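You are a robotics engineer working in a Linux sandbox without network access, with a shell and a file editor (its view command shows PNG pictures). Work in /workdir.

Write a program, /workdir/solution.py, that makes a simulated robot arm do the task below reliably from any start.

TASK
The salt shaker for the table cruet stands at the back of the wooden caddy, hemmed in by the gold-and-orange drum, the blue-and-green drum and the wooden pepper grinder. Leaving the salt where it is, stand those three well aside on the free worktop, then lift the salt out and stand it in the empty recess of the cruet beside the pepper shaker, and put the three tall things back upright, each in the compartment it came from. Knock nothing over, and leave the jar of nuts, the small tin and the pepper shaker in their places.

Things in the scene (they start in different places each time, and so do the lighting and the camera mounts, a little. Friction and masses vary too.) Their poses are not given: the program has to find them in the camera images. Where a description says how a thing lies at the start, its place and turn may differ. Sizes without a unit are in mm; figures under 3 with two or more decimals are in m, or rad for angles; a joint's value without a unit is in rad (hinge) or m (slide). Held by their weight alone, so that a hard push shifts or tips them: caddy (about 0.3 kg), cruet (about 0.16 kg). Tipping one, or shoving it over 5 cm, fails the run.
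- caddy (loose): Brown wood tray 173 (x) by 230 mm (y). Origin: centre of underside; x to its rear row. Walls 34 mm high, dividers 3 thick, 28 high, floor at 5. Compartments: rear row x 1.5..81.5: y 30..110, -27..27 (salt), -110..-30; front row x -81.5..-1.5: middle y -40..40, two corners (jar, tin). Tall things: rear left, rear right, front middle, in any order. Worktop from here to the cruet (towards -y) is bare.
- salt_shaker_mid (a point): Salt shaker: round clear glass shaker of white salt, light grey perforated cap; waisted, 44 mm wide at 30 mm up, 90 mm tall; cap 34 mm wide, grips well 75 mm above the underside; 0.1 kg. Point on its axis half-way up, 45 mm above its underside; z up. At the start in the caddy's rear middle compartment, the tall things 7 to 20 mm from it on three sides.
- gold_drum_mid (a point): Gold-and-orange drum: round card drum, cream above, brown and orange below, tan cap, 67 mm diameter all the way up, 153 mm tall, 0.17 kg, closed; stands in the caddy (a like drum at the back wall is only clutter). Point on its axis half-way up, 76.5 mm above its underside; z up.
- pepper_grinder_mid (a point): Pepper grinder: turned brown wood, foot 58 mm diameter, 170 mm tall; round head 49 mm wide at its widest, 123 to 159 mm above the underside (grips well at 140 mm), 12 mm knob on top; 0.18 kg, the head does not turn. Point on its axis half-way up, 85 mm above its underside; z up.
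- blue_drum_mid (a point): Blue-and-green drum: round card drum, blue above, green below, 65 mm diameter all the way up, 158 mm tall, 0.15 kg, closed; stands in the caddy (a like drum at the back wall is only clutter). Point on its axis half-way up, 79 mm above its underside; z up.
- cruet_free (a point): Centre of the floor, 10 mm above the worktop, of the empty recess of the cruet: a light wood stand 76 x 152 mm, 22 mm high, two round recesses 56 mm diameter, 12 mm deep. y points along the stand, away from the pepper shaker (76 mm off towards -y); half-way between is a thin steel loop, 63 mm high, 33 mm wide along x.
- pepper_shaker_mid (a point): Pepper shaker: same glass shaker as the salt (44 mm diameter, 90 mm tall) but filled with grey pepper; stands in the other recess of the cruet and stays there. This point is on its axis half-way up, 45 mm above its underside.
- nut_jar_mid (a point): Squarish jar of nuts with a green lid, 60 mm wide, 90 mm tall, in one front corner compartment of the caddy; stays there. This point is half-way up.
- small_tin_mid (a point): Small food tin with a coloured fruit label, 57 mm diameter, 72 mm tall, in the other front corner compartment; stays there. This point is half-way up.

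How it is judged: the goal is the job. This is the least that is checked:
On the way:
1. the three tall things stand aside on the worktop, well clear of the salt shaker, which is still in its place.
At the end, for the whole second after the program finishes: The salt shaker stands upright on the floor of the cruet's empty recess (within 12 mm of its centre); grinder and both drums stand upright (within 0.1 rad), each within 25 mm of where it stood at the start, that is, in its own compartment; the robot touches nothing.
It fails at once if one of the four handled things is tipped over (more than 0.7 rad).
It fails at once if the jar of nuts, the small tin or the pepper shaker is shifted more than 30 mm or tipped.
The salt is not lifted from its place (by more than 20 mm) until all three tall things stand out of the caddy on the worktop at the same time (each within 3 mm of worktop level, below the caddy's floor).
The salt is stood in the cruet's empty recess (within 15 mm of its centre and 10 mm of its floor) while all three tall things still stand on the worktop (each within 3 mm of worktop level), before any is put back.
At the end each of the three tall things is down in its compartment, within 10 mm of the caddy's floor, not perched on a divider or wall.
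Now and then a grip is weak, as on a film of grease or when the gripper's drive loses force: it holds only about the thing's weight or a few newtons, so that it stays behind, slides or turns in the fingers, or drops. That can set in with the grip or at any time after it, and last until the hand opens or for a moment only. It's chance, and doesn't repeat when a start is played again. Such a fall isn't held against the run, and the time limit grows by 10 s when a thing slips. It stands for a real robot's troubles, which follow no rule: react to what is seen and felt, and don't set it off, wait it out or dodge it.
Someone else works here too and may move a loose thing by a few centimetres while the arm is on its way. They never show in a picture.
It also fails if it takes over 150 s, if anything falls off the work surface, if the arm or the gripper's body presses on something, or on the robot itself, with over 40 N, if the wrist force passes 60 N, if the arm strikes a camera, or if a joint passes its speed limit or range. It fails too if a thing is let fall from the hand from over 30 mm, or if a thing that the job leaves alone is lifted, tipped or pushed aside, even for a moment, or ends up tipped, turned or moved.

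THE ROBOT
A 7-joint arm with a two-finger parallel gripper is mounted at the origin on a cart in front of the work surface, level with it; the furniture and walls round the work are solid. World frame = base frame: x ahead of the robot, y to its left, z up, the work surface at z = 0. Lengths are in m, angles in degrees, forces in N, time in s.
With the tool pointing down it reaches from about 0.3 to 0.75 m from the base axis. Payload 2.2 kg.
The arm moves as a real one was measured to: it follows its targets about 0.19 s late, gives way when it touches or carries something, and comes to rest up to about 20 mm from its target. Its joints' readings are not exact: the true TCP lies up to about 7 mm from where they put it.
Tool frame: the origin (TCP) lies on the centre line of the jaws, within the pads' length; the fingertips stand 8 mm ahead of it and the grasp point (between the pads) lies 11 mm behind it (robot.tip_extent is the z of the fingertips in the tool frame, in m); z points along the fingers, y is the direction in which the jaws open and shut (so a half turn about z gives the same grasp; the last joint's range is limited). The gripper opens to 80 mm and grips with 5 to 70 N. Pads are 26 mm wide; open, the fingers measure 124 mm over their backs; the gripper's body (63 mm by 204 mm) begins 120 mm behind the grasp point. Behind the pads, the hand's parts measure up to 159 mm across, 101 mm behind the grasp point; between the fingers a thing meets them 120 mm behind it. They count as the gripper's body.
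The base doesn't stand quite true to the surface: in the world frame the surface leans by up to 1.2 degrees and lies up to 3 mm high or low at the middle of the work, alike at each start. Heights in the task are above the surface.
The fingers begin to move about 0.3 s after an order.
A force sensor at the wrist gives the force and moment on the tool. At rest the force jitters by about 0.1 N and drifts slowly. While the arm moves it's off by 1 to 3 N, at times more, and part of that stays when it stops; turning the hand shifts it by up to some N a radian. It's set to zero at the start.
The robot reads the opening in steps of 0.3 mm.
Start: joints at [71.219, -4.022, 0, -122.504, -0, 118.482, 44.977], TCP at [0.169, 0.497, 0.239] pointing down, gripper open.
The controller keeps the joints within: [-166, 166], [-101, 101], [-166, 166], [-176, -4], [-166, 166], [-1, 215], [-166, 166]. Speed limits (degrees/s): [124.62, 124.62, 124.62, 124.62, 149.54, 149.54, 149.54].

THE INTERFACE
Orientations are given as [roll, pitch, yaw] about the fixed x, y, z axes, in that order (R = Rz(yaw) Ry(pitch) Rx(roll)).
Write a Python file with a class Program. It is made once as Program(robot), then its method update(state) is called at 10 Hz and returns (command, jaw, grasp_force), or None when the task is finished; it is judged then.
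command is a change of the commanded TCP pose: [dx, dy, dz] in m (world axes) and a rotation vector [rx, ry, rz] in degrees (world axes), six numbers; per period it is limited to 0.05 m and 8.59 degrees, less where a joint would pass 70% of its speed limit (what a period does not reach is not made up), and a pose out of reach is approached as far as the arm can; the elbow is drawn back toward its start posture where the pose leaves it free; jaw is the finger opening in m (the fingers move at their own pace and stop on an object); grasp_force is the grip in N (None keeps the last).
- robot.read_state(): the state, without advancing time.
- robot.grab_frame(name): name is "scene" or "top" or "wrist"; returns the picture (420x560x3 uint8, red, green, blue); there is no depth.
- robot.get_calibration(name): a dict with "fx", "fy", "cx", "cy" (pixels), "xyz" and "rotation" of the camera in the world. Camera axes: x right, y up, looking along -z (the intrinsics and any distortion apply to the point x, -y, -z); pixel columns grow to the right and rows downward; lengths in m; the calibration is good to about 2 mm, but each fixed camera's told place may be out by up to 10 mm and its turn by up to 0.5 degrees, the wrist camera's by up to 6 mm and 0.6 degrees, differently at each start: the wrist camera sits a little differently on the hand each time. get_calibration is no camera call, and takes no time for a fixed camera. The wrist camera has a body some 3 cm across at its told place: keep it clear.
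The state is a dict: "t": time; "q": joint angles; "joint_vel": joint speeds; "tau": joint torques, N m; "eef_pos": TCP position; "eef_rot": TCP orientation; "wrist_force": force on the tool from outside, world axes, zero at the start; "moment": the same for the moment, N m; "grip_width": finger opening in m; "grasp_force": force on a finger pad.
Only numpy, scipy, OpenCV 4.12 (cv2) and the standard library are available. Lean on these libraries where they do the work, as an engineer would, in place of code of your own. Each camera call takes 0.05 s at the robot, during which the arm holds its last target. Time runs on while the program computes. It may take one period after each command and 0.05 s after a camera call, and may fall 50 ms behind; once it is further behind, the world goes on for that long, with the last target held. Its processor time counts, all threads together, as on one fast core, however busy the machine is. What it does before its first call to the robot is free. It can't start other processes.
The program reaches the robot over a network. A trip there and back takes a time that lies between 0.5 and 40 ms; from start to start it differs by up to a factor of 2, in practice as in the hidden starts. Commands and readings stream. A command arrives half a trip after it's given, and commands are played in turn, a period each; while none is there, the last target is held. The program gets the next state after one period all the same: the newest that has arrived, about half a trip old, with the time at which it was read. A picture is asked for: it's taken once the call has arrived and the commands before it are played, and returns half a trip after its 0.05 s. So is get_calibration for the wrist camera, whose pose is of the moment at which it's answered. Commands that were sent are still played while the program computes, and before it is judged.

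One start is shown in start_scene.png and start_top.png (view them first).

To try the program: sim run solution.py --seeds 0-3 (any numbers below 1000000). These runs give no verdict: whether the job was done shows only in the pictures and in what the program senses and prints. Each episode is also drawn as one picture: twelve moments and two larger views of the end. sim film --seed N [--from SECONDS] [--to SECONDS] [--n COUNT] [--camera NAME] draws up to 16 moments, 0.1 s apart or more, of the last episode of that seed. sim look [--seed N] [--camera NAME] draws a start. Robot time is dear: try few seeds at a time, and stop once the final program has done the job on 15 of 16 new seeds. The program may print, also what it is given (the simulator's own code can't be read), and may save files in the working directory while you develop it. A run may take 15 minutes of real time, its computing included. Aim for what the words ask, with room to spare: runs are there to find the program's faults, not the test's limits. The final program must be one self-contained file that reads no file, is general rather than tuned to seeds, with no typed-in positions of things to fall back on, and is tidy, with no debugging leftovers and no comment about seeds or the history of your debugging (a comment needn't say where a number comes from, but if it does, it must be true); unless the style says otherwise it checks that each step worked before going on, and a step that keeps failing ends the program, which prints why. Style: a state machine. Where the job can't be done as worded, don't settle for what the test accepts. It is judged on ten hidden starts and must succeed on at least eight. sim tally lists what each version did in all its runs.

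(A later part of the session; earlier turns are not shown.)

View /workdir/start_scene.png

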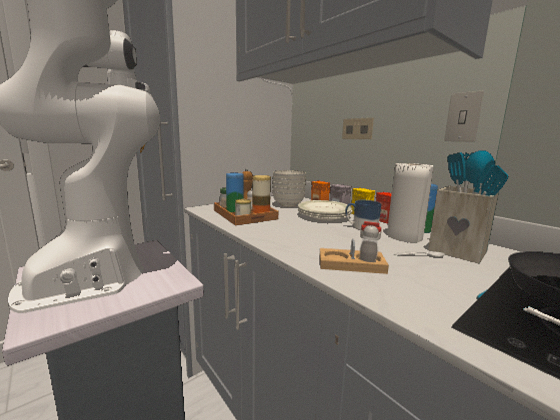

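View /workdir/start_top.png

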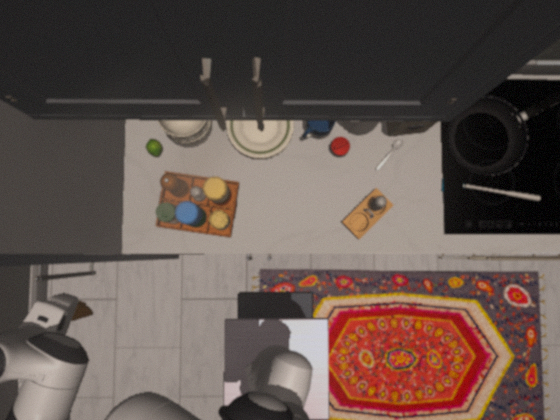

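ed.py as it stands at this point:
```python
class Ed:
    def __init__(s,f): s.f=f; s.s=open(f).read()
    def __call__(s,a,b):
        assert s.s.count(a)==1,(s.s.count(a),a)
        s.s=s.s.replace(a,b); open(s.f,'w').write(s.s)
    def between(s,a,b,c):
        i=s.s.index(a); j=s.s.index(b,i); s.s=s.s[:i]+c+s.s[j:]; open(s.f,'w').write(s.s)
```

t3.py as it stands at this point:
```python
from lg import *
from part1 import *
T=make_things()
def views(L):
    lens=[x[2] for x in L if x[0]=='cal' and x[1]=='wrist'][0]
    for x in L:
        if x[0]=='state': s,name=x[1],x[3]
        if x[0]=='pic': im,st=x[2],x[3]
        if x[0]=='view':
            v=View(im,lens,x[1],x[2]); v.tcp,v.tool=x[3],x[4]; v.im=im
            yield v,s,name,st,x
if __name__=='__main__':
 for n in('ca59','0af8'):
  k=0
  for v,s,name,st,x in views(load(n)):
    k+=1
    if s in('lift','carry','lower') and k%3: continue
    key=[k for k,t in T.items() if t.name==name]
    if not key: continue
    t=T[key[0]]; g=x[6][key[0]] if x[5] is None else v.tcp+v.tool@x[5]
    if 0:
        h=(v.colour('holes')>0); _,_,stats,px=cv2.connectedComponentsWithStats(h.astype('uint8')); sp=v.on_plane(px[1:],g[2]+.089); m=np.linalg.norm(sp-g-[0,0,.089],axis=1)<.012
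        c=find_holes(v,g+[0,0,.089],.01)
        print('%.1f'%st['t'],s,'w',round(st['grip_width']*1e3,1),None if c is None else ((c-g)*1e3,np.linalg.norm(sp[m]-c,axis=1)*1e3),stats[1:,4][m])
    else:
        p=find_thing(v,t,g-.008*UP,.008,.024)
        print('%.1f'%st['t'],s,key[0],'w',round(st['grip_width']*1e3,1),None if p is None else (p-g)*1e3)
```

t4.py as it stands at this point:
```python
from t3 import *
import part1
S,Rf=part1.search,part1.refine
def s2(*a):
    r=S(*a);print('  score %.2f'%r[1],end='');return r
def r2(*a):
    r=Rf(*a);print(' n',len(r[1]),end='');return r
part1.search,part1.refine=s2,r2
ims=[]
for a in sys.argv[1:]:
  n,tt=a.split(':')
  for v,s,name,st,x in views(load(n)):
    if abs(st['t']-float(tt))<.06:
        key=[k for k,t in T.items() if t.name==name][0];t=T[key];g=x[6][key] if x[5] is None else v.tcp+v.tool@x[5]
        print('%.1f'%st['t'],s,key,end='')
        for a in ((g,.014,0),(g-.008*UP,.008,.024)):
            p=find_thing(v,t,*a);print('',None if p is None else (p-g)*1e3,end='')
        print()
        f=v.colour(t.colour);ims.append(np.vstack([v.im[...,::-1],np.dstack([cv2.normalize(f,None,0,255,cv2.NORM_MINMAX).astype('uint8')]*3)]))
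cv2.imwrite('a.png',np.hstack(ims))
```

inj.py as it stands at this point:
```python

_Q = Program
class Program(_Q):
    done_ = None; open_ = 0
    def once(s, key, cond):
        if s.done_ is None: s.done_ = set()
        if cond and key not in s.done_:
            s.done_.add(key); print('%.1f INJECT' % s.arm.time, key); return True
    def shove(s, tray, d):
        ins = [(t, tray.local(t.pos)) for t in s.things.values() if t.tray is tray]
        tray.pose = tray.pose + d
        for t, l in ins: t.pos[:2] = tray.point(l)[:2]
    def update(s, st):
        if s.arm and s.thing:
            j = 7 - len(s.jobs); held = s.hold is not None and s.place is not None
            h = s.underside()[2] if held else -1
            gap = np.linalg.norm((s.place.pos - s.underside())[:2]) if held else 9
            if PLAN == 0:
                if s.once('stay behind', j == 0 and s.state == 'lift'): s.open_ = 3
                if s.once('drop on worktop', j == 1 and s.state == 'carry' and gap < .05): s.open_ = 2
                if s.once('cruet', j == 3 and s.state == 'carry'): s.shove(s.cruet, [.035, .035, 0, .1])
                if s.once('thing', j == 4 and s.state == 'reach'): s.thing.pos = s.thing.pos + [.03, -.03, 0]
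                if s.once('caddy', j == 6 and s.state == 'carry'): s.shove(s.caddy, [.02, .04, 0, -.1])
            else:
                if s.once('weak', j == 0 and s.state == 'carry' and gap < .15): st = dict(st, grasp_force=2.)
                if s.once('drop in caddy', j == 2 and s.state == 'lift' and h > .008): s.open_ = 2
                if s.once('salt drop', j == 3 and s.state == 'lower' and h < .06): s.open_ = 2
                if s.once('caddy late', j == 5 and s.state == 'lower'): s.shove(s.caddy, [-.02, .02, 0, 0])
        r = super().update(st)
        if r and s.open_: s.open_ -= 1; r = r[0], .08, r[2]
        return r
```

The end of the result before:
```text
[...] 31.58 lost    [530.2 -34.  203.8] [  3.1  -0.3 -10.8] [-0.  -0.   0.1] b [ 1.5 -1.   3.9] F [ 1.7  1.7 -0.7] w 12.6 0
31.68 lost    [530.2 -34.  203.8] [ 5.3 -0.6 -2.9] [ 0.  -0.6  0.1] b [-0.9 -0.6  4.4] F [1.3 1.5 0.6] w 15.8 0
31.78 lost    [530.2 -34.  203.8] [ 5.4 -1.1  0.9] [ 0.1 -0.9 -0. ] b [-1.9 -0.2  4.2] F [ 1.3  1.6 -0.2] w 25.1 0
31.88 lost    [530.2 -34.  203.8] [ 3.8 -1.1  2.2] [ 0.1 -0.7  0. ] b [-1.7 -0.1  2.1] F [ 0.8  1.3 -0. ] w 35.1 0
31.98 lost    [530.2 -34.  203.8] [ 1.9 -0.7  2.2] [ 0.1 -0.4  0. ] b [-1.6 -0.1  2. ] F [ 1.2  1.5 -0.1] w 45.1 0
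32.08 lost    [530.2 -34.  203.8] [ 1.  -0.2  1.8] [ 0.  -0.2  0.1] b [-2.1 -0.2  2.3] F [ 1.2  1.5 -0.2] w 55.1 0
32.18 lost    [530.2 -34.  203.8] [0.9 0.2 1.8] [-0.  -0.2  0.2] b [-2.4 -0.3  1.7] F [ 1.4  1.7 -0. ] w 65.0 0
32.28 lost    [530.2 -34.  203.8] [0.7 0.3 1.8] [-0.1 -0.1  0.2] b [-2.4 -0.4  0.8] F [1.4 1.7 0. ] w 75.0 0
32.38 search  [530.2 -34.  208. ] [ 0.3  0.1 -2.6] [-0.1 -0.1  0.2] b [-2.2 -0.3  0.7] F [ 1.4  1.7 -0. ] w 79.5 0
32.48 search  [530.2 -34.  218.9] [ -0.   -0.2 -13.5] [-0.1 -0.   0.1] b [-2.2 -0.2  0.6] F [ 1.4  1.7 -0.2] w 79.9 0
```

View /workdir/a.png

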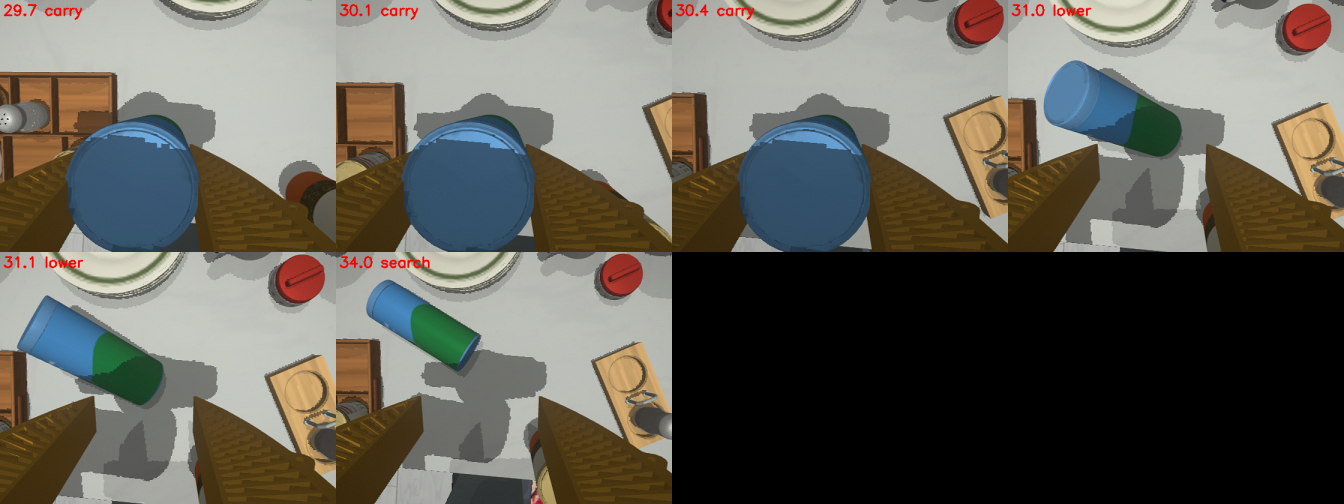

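```bash
cd /workdir && sed -i "s/j == 1 and s.state == 'carry' and gap < .05/j == 1 and s.state == 'lower' and h < .03/" inj.py && (cat part1.py part2.py tail.py; echo "PLAN=0"; cat inj.py) > inj0.py; sim run inj0.py --seeds 13
```

```text
seed 13: ran (110.6 s, 1.86 s of it while the program computed)
  peaks (forces smoothed over 0.04 s; joint_speed as a share of its limit): {'wrist_N': 8.55, 'joint_speed': 0.35}
  printed:
    /workdir/logs/227112_05f7.pkl
     survey@0.0 measure@1.8
    7.0 INJECT stay behind
    7.6 s: gold-and-orange drum: the grip is weak
    down -0.6 2 lateral [3.8 1.7]
    verify [ 4.1  2.3 -0.6]
    10.4 s: gold-and-orange drum: not yet in its place
    down 4.0 2 lateral [ 3.5 -0.2]
    verify [ 3.6 -2.7  4. ]
     next_job@3.1 reach@3.1 grasp@4.7 lift@7.0 slipping@7.5 lower@7.6 release@8.7 verify@10.1 reach@10.4 grasp@11.4 lift@13.7 carry@15.5 lower@17.9 release@20.3 verify@21.6
    32.4 INJECT drop on worktop
    down -1.9 2 lateral [3.4 0. ]
    verify [ 1.5 -1.6 -1.9]
     next_job@22.0 reach@22.0 grasp@24.2 lift@26.8 carry@28.4 lower@30.9 release@33.5 verify@34.9
    down 0.6 2 lateral [4.1 0.8]
    verify [ 4.  -0.7  0.6]
     next_job@35.2 reach@35.2 grasp@38.0 lift@40.3 carry@41.9 lower@44.2 release@46.9 verify@48.3
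    56.6 INJECT cruet
    down -3.1 1 lateral [ 0.5 -4.4]
    verify [ 1.4 -3.  -3.1]
     next_job@48.7 reach@48.7 grasp@51.9 lift@54.1 carry@56.6 lower@61.5 release@64.8 verify@66.6
    66.9 INJECT thing
    down -0.4 2 lateral [ 5.1 -1.1]
    verify [ 2.8 -0.5 -0.4]
     next_job@66.9 reach@66.9 grasp@69.0 lift@71.2 carry@72.9 lower@76.2 release@78.8 verify@80.3
    down -0.5 2 lateral [ 3.1 -1.8]
    verify [ 2.6 -1.3 -0.5]
     next_job@80.6 reach@80.6 grasp@82.7 lift@85.1 carry@86.7 lower@90.1 release@92.5 verify@94.0
    100.8 INJECT caddy
    down 1.2 2 lateral [ 4.3 -1.9]
    verify [ 3.3 -1.3  1.2]
     next_job@94.3 reach@94.3 grasp@96.5 lift@99.1 carry@100.8 lower@104.4 release@107.0 verify@108.3
     next_job@108.6
    finished
seed 13 drawn, picture: /workdir/pics/film_34_13.png
1 run
```

```bash
cd /workdir && python3 - <<'E'
from ed import Ed
r=Ed('part2.py')
r('''        print(f"down {height*1e3:.1f} {pressed} lateral", ((self.underside() - self.place.pos)[:2]*1e3).round(1))
''','')
r('''        print("verify", ((thing.pos - self.place.pos)*1e3).round(1))
''','')
r('''        self.jobs.pop(0)
''','''        off = np.linalg.norm((thing.pos - self.place.pos)[:2])
        print(f"{self.arm.time:.1f} s: {thing.name} placed ({self.goal}), {off * 1000:.0f} mm off")
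        self.jobs.pop(0)
''')
r('''        self.arm = None
''','''        self.arm = None
        self.lens = self.mount = None   # the wrist camera's intrinsics, and its pose on the tool
''')
r('''        self.reason = ""
''','''        self.reason = ""
        self.state = self.step = None
''')
r=Ed('part1.py')
r('''        self.maps = {}
''','''        self.maps = {}
        self.tcp = self.tool = None     # the hand's pose, for a wrist picture
''')
E
cat part1.py part2.py > solution.py; python3 -m pyflakes solution.py 2>&1 | head; awk 'length>104{print FILENAME": "FNR}' solution.py; for n in $(grep -oE "^[A-Z_]+ =" solution.py | tr -d ' ='); do c=$(grep -cw $n solution.py); [ $c -lt 2 ] && echo unused $n; done; for n in $(grep -oE "def [a-z_]+" solution.py | cut -c5- | grep -v state_); do c=$(grep -cw $n solution.py); [ $c -lt 2 ] && echo unused $n; done; wc -l solution.py; sim run solution.py --seeds 100-103
```

```text
unused update
1055 solution.py
seed 100: ran (100.44 s, 0.94 s of it while the program computed)
  peaks (forces smoothed over 0.04 s; joint_speed as a share of its limit): {'wrist_N': 7.23, 'joint_speed': 0.33}
  printed:
    15.0 s: pepper grinder placed (aside), 1 mm off
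    27.9 s: blue-and-green drum placed (aside), 2 mm off
    40.8 s: gold-and-orange drum placed (aside), 1 mm off
    57.3 s: salt shaker placed (cruet), 5 mm off
    70.8 s: gold-and-orange drum placed (home), 2 mm off
    84.8 s: blue-and-green drum placed (home), 2 mm off
    98.6 s: pepper grinder placed (home), 3 mm off
    finished
seed 101: ran (100.5 s, 1.24 s of it while the program computed)
  peaks (forces smoothed over 0.04 s; joint_speed as a share of its limit): {'wrist_N': 5.73, 'joint_speed': 0.31}
  printed:
    15.4 s: pepper grinder placed (aside), 0 mm off
    27.8 s: gold-and-orange drum placed (aside), 3 mm off
    40.2 s: blue-and-green drum placed (aside), 2 mm off
    54.6 s: salt shaker: the grip is weak
    57.5 s: salt shaker placed (cruet), 3 mm off
    70.8 s: blue-and-green drum placed (home), 2 mm off
    84.8 s: gold-and-orange drum placed (home), 3 mm off
    98.6 s: pepper grinder placed (home), 2 mm off
    finished
seed 102: ran (99.97 s, 1.08 s of it while the program computed)
  peaks (forces smoothed over 0.04 s; joint_speed as a share of its limit): {'wrist_N': 6.7, 'joint_speed': 0.31}
  printed:
    14.6 s: gold-and-orange drum placed (aside), 1 mm off
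    27.7 s: blue-and-green drum placed (aside), 4 mm off
    39.8 s: pepper grinder placed (aside), 2 mm off
    56.6 s: salt shaker placed (cruet), 4 mm off
    70.4 s: pepper grinder placed (home), 3 mm off
    84.5 s: blue-and-green drum placed (home), 4 mm off
    98.1 s: gold-and-orange drum placed (home), 3 mm off
    finished
seed 103: ran (98.84 s, 1.33 s of it while the program computed)
  peaks (forces smoothed over 0.04 s; joint_speed as a share of its limit): {'wrist_N': 6.35, 'joint_speed': 0.31}
  printed:
    14.9 s: gold-and-orange drum placed (aside), 1 mm off
    27.6 s: blue-and-green drum placed (aside), 3 mm off
    39.8 s: pepper grinder placed (aside), 2 mm off
    56.8 s: salt shaker placed (cruet), 4 mm off
    69.9 s: pepper grinder placed (home), 2 mm off
    83.7 s: blue-and-green drum placed (home), 3 mm off
    97.0 s: gold-and-orange drum placed (home), 2 mm off
    finished
seed 100 drawn, picture: /workdir/pics/film_38_100.png
seed 101 drawn, picture: /workdir/pics/film_38_101.png
seed 102 drawn, picture: /workdir/pics/film_38_102.png
seed 103 drawn, picture: /workdir/pics/film_38_103.png
4 run
```

View /workdir/pics/film_38_100.png

View /workdir/pics/film_38_101.png

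```bash
cd /workdir && sim film --help; sim film --seed 101 --from 52 --to 57.5 --n 12 --camera wrist
```

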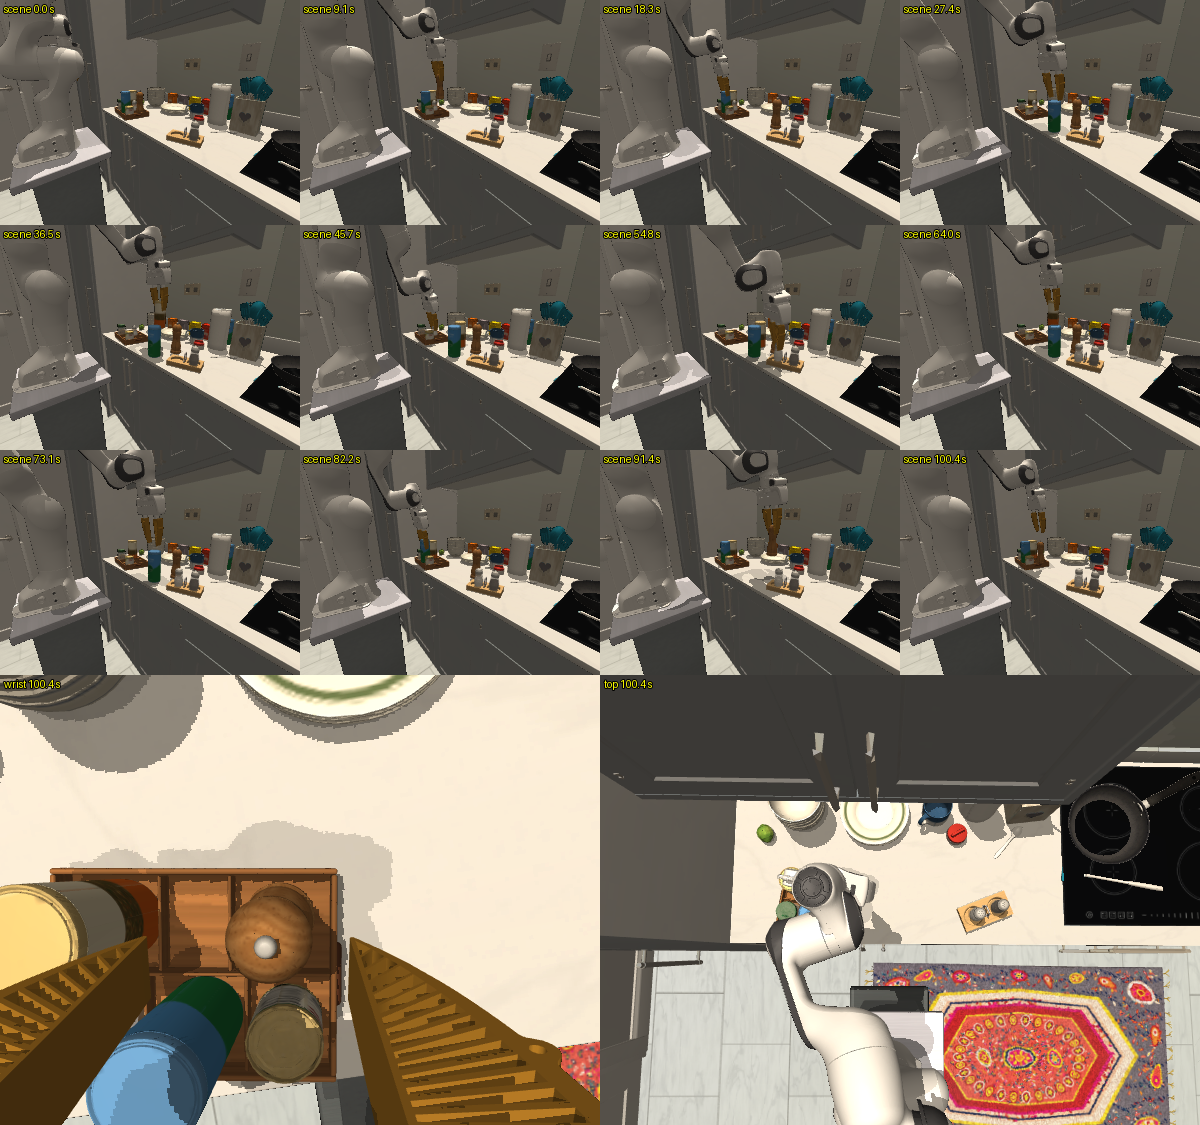

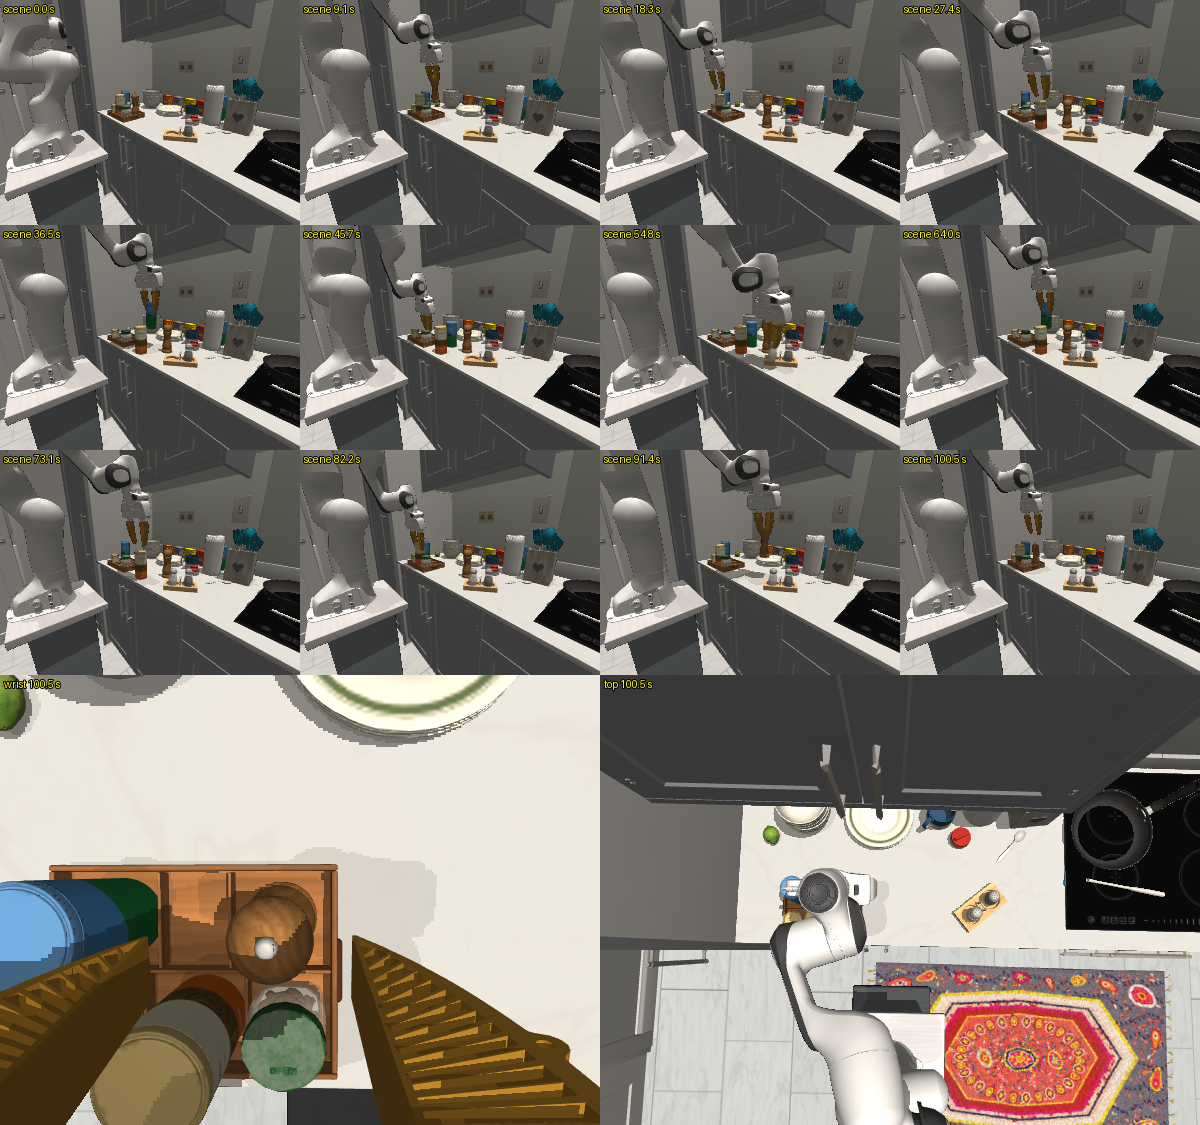

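```text
usage: sim film [-h] [--seed SEED] [--from START] [--to STOP] [--n N]
                [--camera CAMERA]

options:
  -h, --help       show this help message and exit
  --seed SEED
  --from START
  --to STOP
  --n N
  --camera CAMERA
picture: /workdir/pics/part_1_101.png
```

View /workdir/pics/part_1_101.png

```bash
cd /workdir && cat > ends.py <<'E'
import sys,cv2,glob,numpy as np
rows=[]
for s in sys.argv[1:]:
    f=sorted(glob.glob('pics/film_*_%s.png'%s),key=lambda f:int(f.split('_')[1]))[-1]; im=cv2.imread(f)
    crop=lambda r,c:cv2.resize(im[r*225+70:r*225+175,c*300+90:c*300+230],(400,300),interpolation=cv2.INTER_CUBIC)
    row=np.hstack([crop(0,0),crop(1,2),crop(2,3),cv2.resize(im[675:,:600],(400,300),interpolation=cv2.INTER_AREA),cv2.resize(im[800:975,900:1075],(300,300),interpolation=cv2.INTER_CUBIC)])
    cv2.putText(row,s,(5,25),0,.9,(0,255,255),2); rows.append(row)
cv2.imwrite('a.png',np.vstack(rows))
E
python3 ends.py 100 101 102 103
```

View /workdir/a.png

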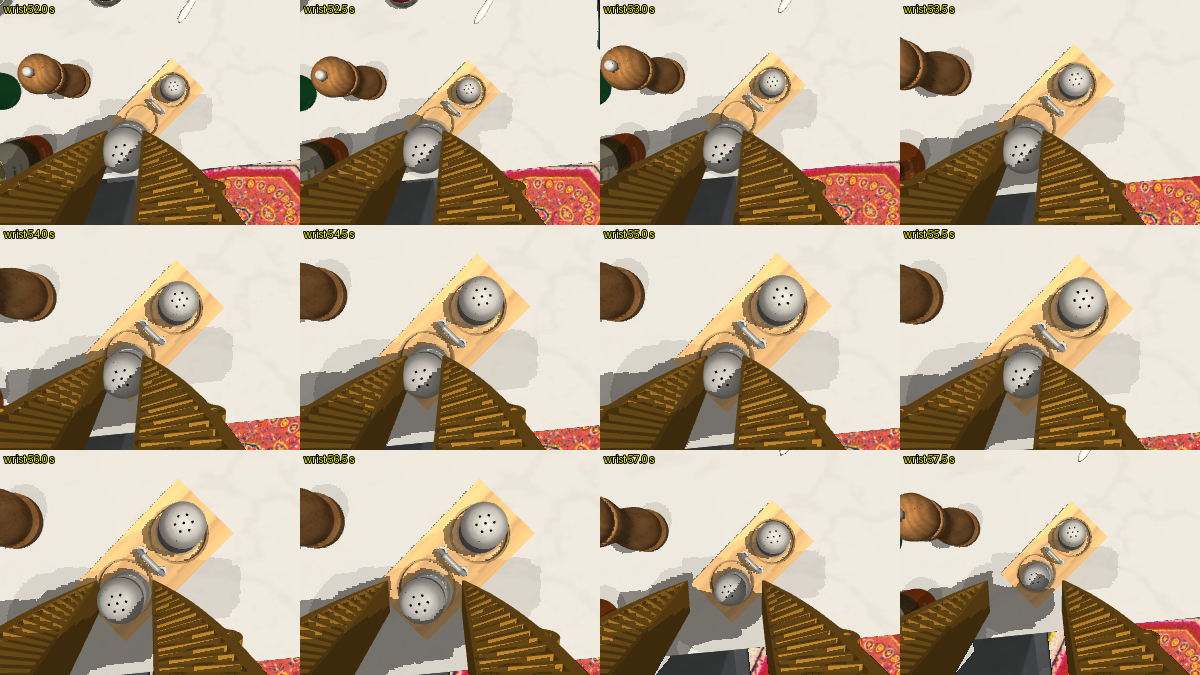

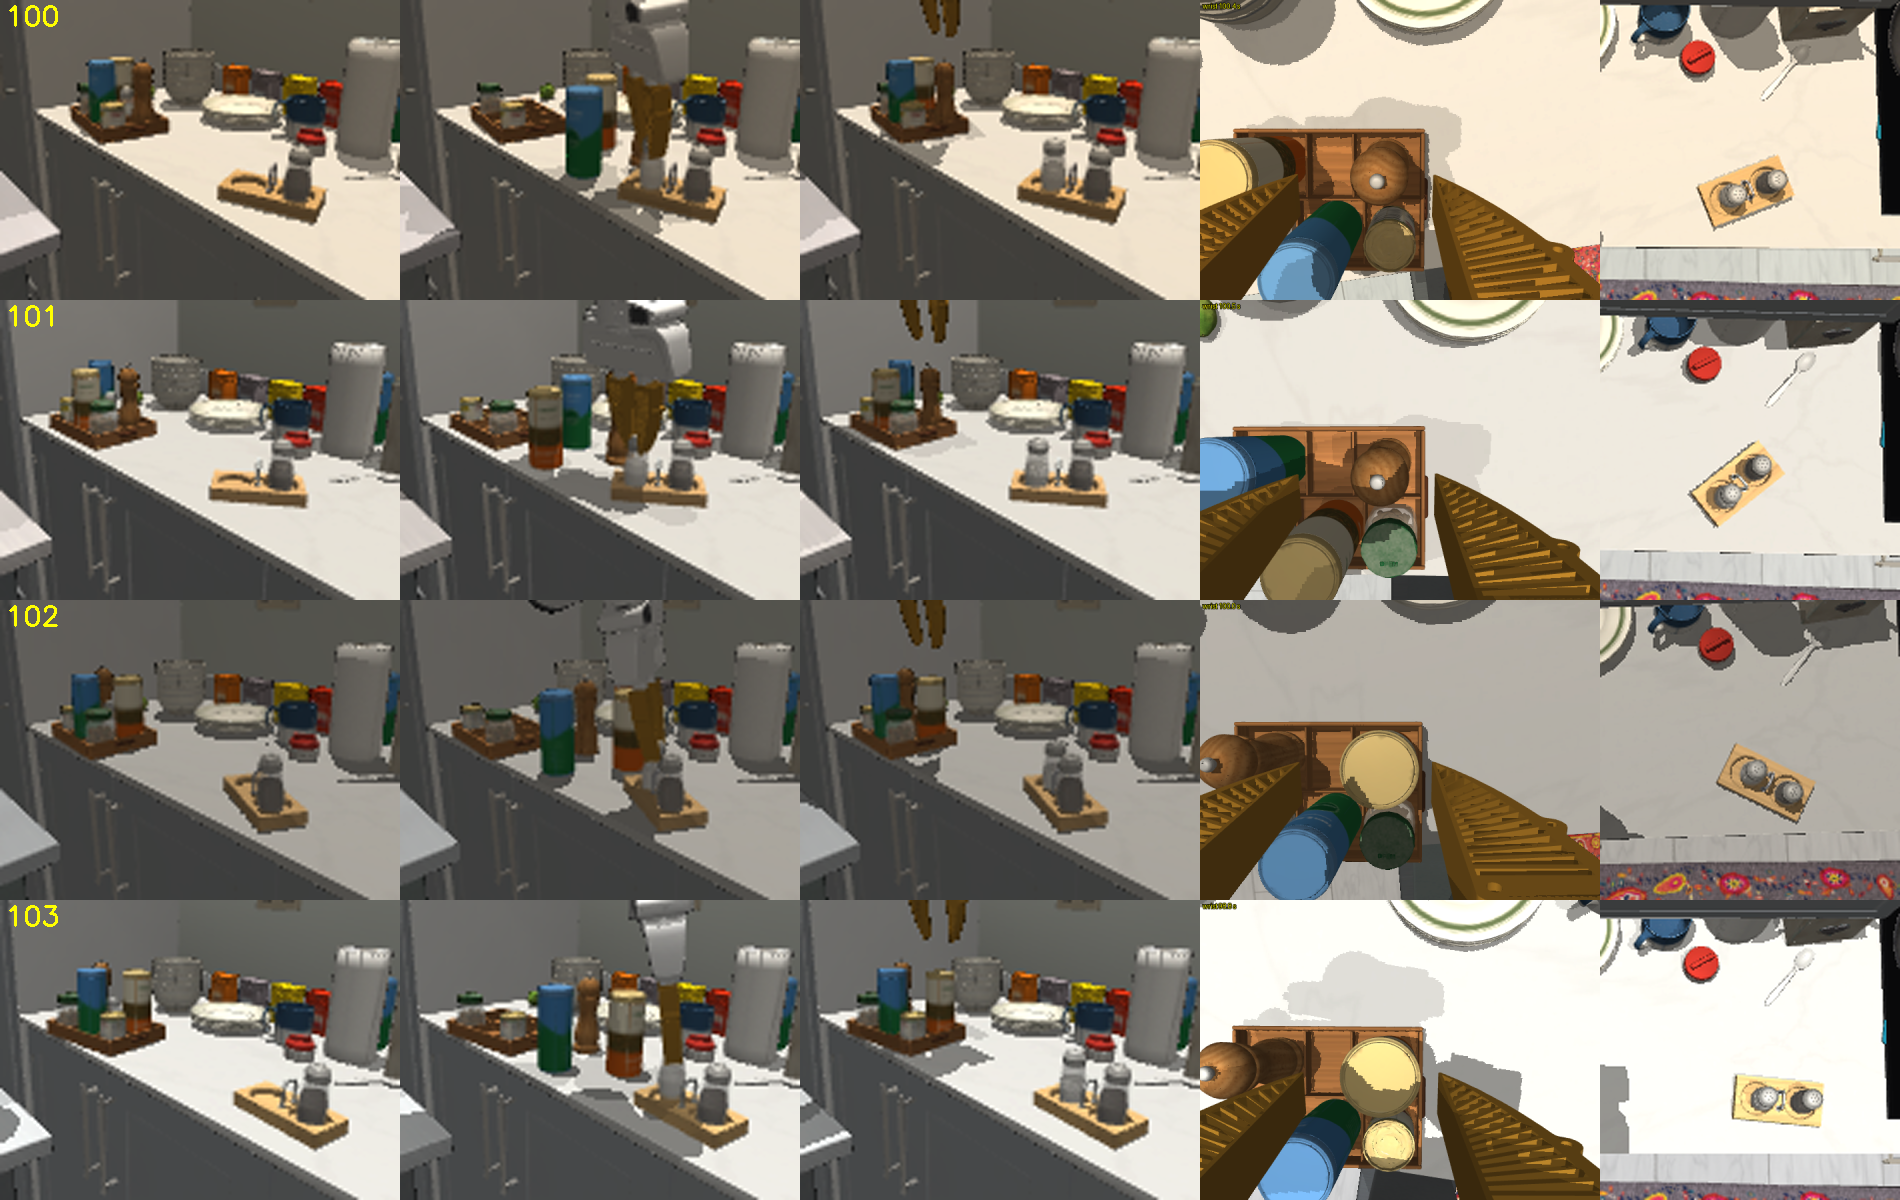

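```bash
cd /workdir && sim run solution.py --seeds 104-107 | grep -v drawn; python3 ends.py 104 105 106 107
```

View /workdir/a.png

```text
seed 104: ran (103.63 s, 1.06 s of it while the program computed)
  peaks (forces smoothed over 0.04 s; joint_speed as a share of its limit): {'wrist_N': 6.91, 'joint_speed': 0.34}
  printed:
    15.6 s: blue-and-green drum placed (aside), 4 mm off
    28.6 s: pepper grinder placed (aside), 1 mm off
    42.1 s: gold-and-orange drum placed (aside), 3 mm off
    60.5 s: salt shaker placed (cruet), 3 mm off
    74.0 s: gold-and-orange drum placed (home), 2 mm off
    87.5 s: pepper grinder placed (home), 2 mm off
    101.7 s: blue-and-green drum placed (home), 2 mm off
    finished
seed 105: ran (98.95 s, 0.93 s of it while the program computed)
  peaks (forces smoothed over 0.04 s; joint_speed as a share of its limit): {'wrist_N': 6.45, 'joint_speed': 0.35}
  printed:
    14.0 s: blue-and-green drum placed (aside), 1 mm off
    26.7 s: pepper grinder placed (aside), 2 mm off
    40.0 s: gold-and-orange drum placed (aside), 2 mm off
    56.5 s: salt shaker placed (cruet), 3 mm off
    69.1 s: gold-and-orange drum placed (home), 1 mm off
    83.6 s: pepper grinder placed (home), 2 mm off
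    97.0 s: blue-and-green drum placed (home), 2 mm off
    finished
seed 106: ran (92.0 s, 2.1 s of it while the program computed)
  peaks (forces smoothed over 0.04 s; joint_speed as a share of its limit): {'wrist_N': 6.12, 'joint_speed': 0.34}
  printed:
    15.2 s: pepper grinder: not seen after letting go
    18.1 s: pepper grinder: not seen where it should be
    30.6 s: pepper grinder: not seen after letting go
    43.1 s: pepper grinder placed (aside), 2 mm off
    55.7 s: gold-and-orange drum placed (aside), 3 mm off
    68.8 s: blue-and-green drum placed (aside), 2 mm off
    86.0 s: salt shaker: not seen after letting go
    87.5 s: salt shaker: not found standing upright
    87.9 s: salt shaker: not found standing upright
    88.3 s: salt shaker: not found standing upright
    88.7 s: salt shaker: not found standing upright
    89.0 s: salt shaker: not found standing upright
    90.5 s: salt shaker: not seen where it should be
    gave up: salt shaker: not seen where it should be
seed 107: ran (108.55 s, 1.04 s of it while the program computed)
  peaks (forces smoothed over 0.04 s; joint_speed as a share of its limit): {'wrist_N': 5.75, 'joint_speed': 0.39}
  printed:
    15.4 s: gold-and-orange drum placed (aside), 3 mm off
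    27.9 s: blue-and-green drum placed (aside), 1 mm off
    40.3 s: pepper grinder placed (aside), 2 mm off
    46.0 s: salt shaker: the grip is weak
    48.8 s: salt shaker: not yet in its place
    65.3 s: salt shaker placed (cruet), 1 mm off
    79.2 s: pepper grinder placed (home), 3 mm off
    92.5 s: blue-and-green drum placed (home), 3 mm off
    106.6 s: gold-and-orange drum placed (home), 3 mm off
    finished
4 run
```

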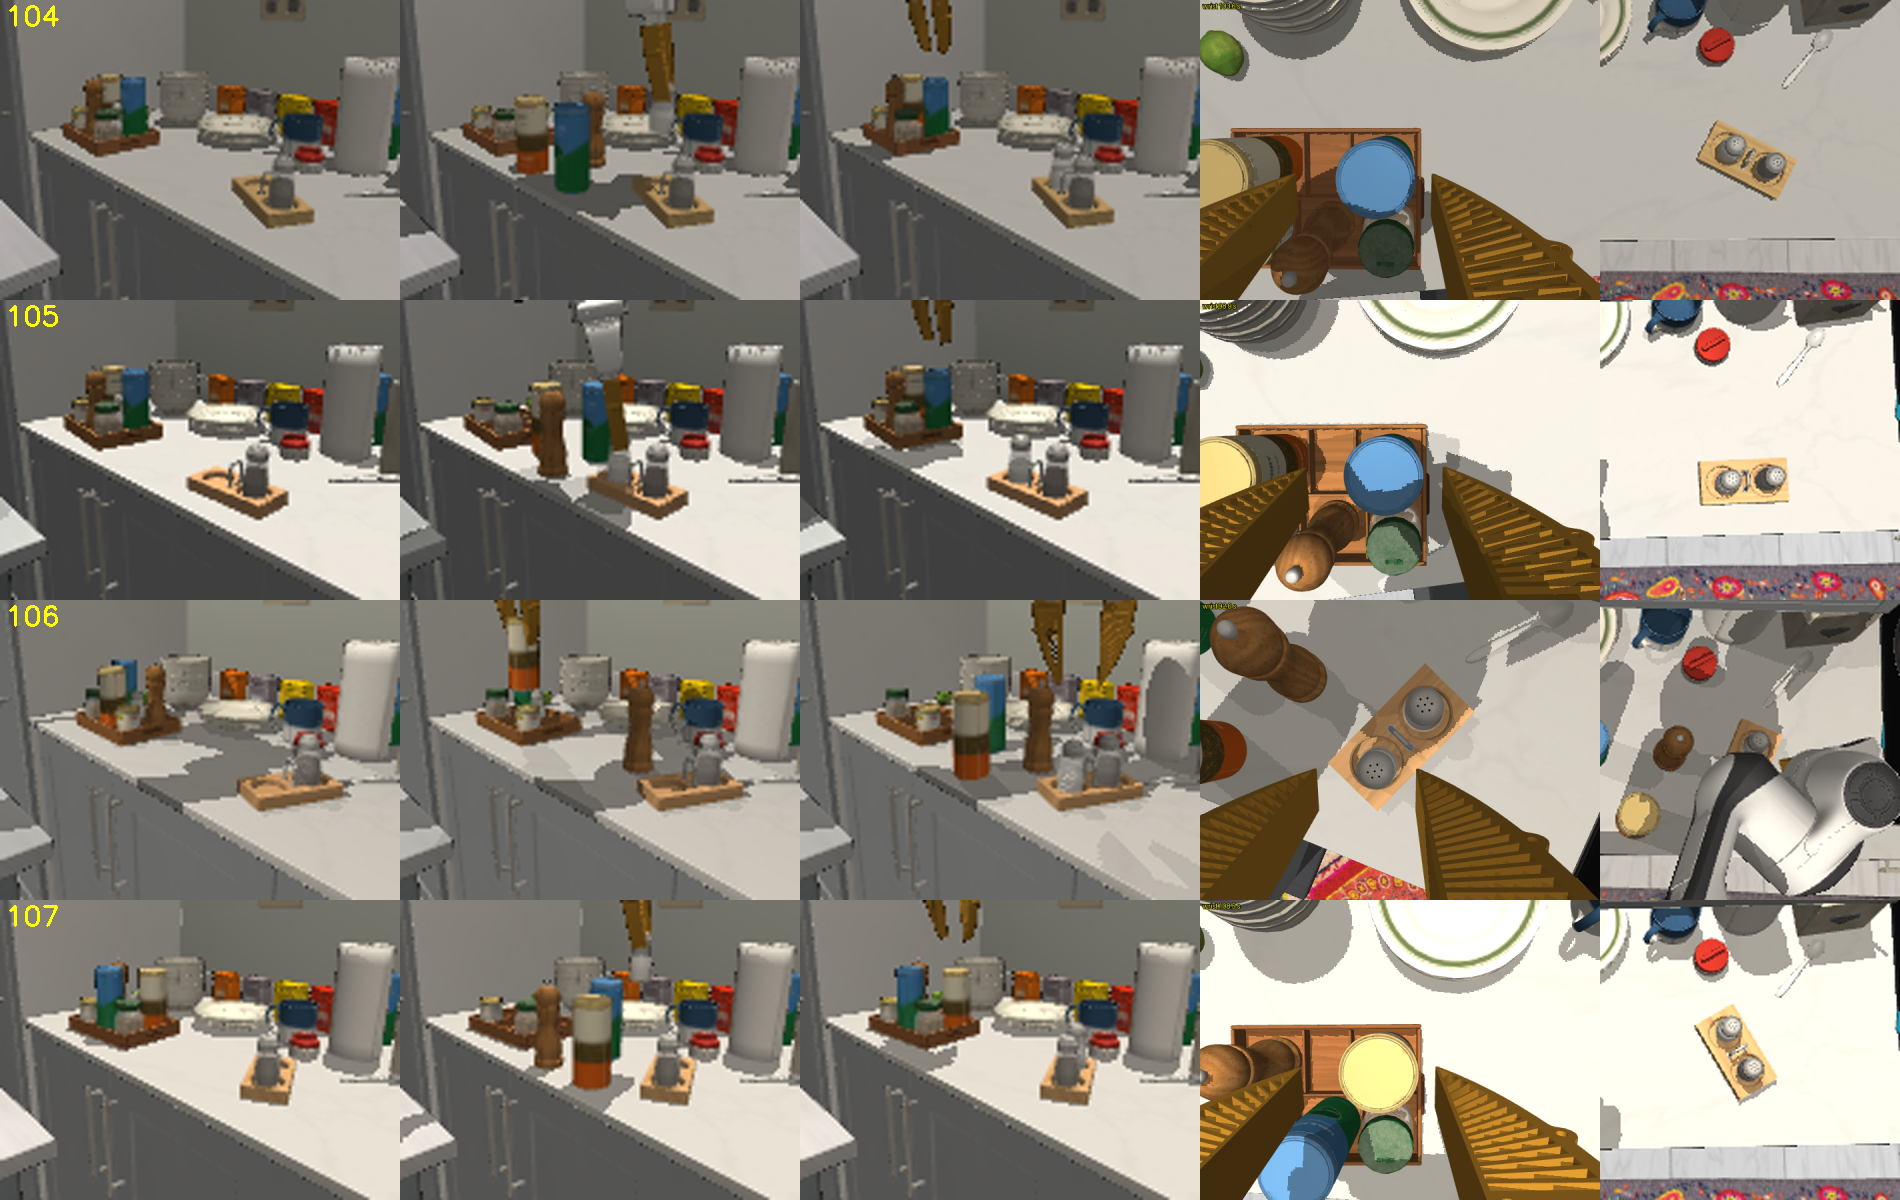

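```bash
cd /workdir && cat part1.py part2.py tail.py > dev.py; sim run dev.py --seeds 106
```

```text
seed 106: ran (105.82 s, 2.83 s of it while the program computed)
  peaks (forces smoothed over 0.04 s; joint_speed as a share of its limit): {'wrist_N': 6.02, 'joint_speed': 0.34}
  printed:
    /workdir/logs/228532_786d.pkl
     survey@0.0 measure@1.8
    15.2 s: pepper grinder: not seen after letting go
    18.3 s: pepper grinder: not seen where it should be
    21.0 s: pepper grinder: not seen where it should be
    33.5 s: pepper grinder: not seen after letting go
    46.2 s: pepper grinder: not seen after letting go
    58.2 s: pepper grinder placed (aside), 2 mm off
     next_job@3.2 reach@3.2 grasp@5.1 lift@7.7 carry@9.3 lower@11.3 release@13.4 verify@14.8 search@15.2 reach@16.8 search@18.3 reach@19.8 search@21.0 reach@22.6 grasp@24.1 lift@27.4 carry@29.1 lower@29.5 release@31.6 verify@33.1 search@33.5 reach@35.0 grasp@36.6 lift@39.9 carry@41.8 lower@42.0 release@44.3 verify@45.8 search@46.2 reach@47.8 grasp@49.5 lift@51.7 carry@53.6 lower@54.1 release@56.4 verify@57.8
    70.9 s: gold-and-orange drum placed (aside), 3 mm off
     next_job@58.2 reach@58.2 grasp@60.3 lift@62.8 carry@64.5 lower@66.7 release@69.1 verify@70.5
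    83.8 s: blue-and-green drum placed (aside), 2 mm off
     next_job@70.9 reach@70.9 grasp@73.5 lift@75.9 carry@77.6 lower@79.7 release@82.1 verify@83.5
    100.9 s: salt shaker: not seen after letting go
    102.4 s: salt shaker: not found standing upright
    102.8 s: salt shaker: not found standing upright
    103.2 s: salt shaker: not found standing upright
    103.5 s: salt shaker: not found standing upright
    103.9 s: salt shaker: not found standing upright
    104.2 s: salt shaker: not found standing upright
     next_job@83.8 reach@83.8 grasp@86.9 lift@89.2 carry@91.7 lower@96.0 release@98.8 verify@100.6 search@100.9 search@102.4 search@102.8 search@103.2 search@103.5 search@103.9 give_up@104.2
    gave up: salt shaker: not found standing upright
seed 106 drawn, picture: /workdir/pics/film_43_106.png
1 run
```

```bash
cd /workdir && export OMP_NUM_THREADS=1; python3 -c "
from t3 import *
print([(round(st['t'],1),s) for v,s,name,st,x in views(load('786d')) if s in('verify','search','reach')])
"; python3 t4.py 786d:15.1 786d:100.8 786d:102.3
```

View /workdir/a.png

```text
[(4.9, 'reach'), (15.3, 'verify'), (16.9, 'search'), (18.3, 'reach'), (19.9, 'search'), (21.1, 'reach'), (22.7, 'search'), (23.9, 'reach'), (33.5, 'verify'), (35.1, 'search'), (36.4, 'reach'), (46.3, 'verify'), (47.8, 'search'), (49.2, 'reach'), (58.3, 'verify'), (60.2, 'reach'), (71.0, 'verify'), (73.3, 'reach'), (83.9, 'verify'), (85.5, 'reach'), (86.6, 'reach'), (100.9, 'verify'), (102.5, 'search'), (102.9, 'search'), (103.2, 'search'), (103.6, 'search'), (104.0, 'search'), (104.3, 'search')]
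Traceback (most recent call last):
  File "/workdir/t4.py", line 20, in <module>
    cv2.imwrite('a.png',np.hstack(ims))
                        ~~~~~~~~~^^^^^
ValueError: need at least one array to concatenate
```

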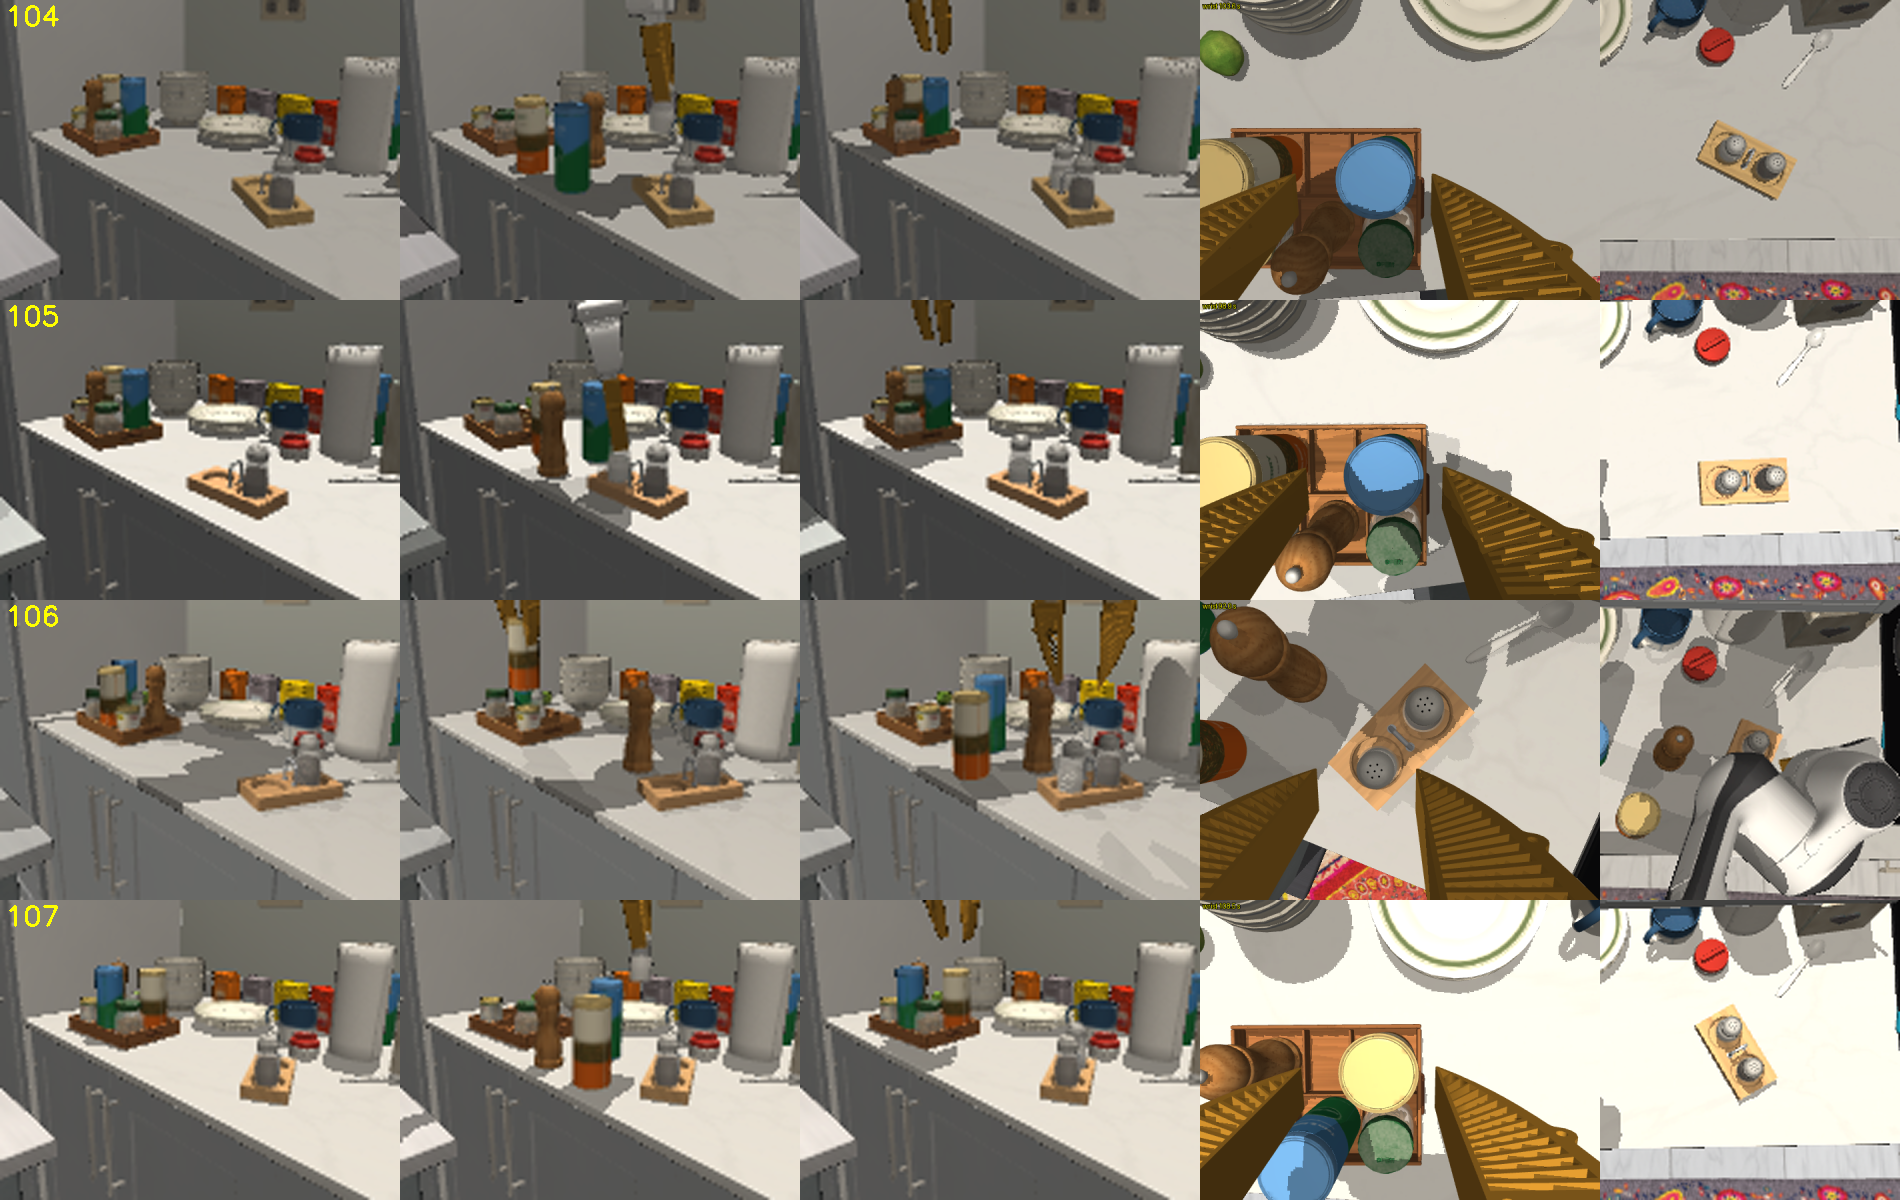

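```bash
cd /workdir && export OMP_NUM_THREADS=1; python3 t4.py 786d:15.3 786d:100.9 786d:102.5
```

View /workdir/a.png

```text
15.3 verify grinder  score 0.64 n 72 None  score 0.64 n 72 None
100.9 verify salt None None
102.5 search salt [ 1.4 -0.3  0. ] [ 1.5 -0.3  2.2]
```

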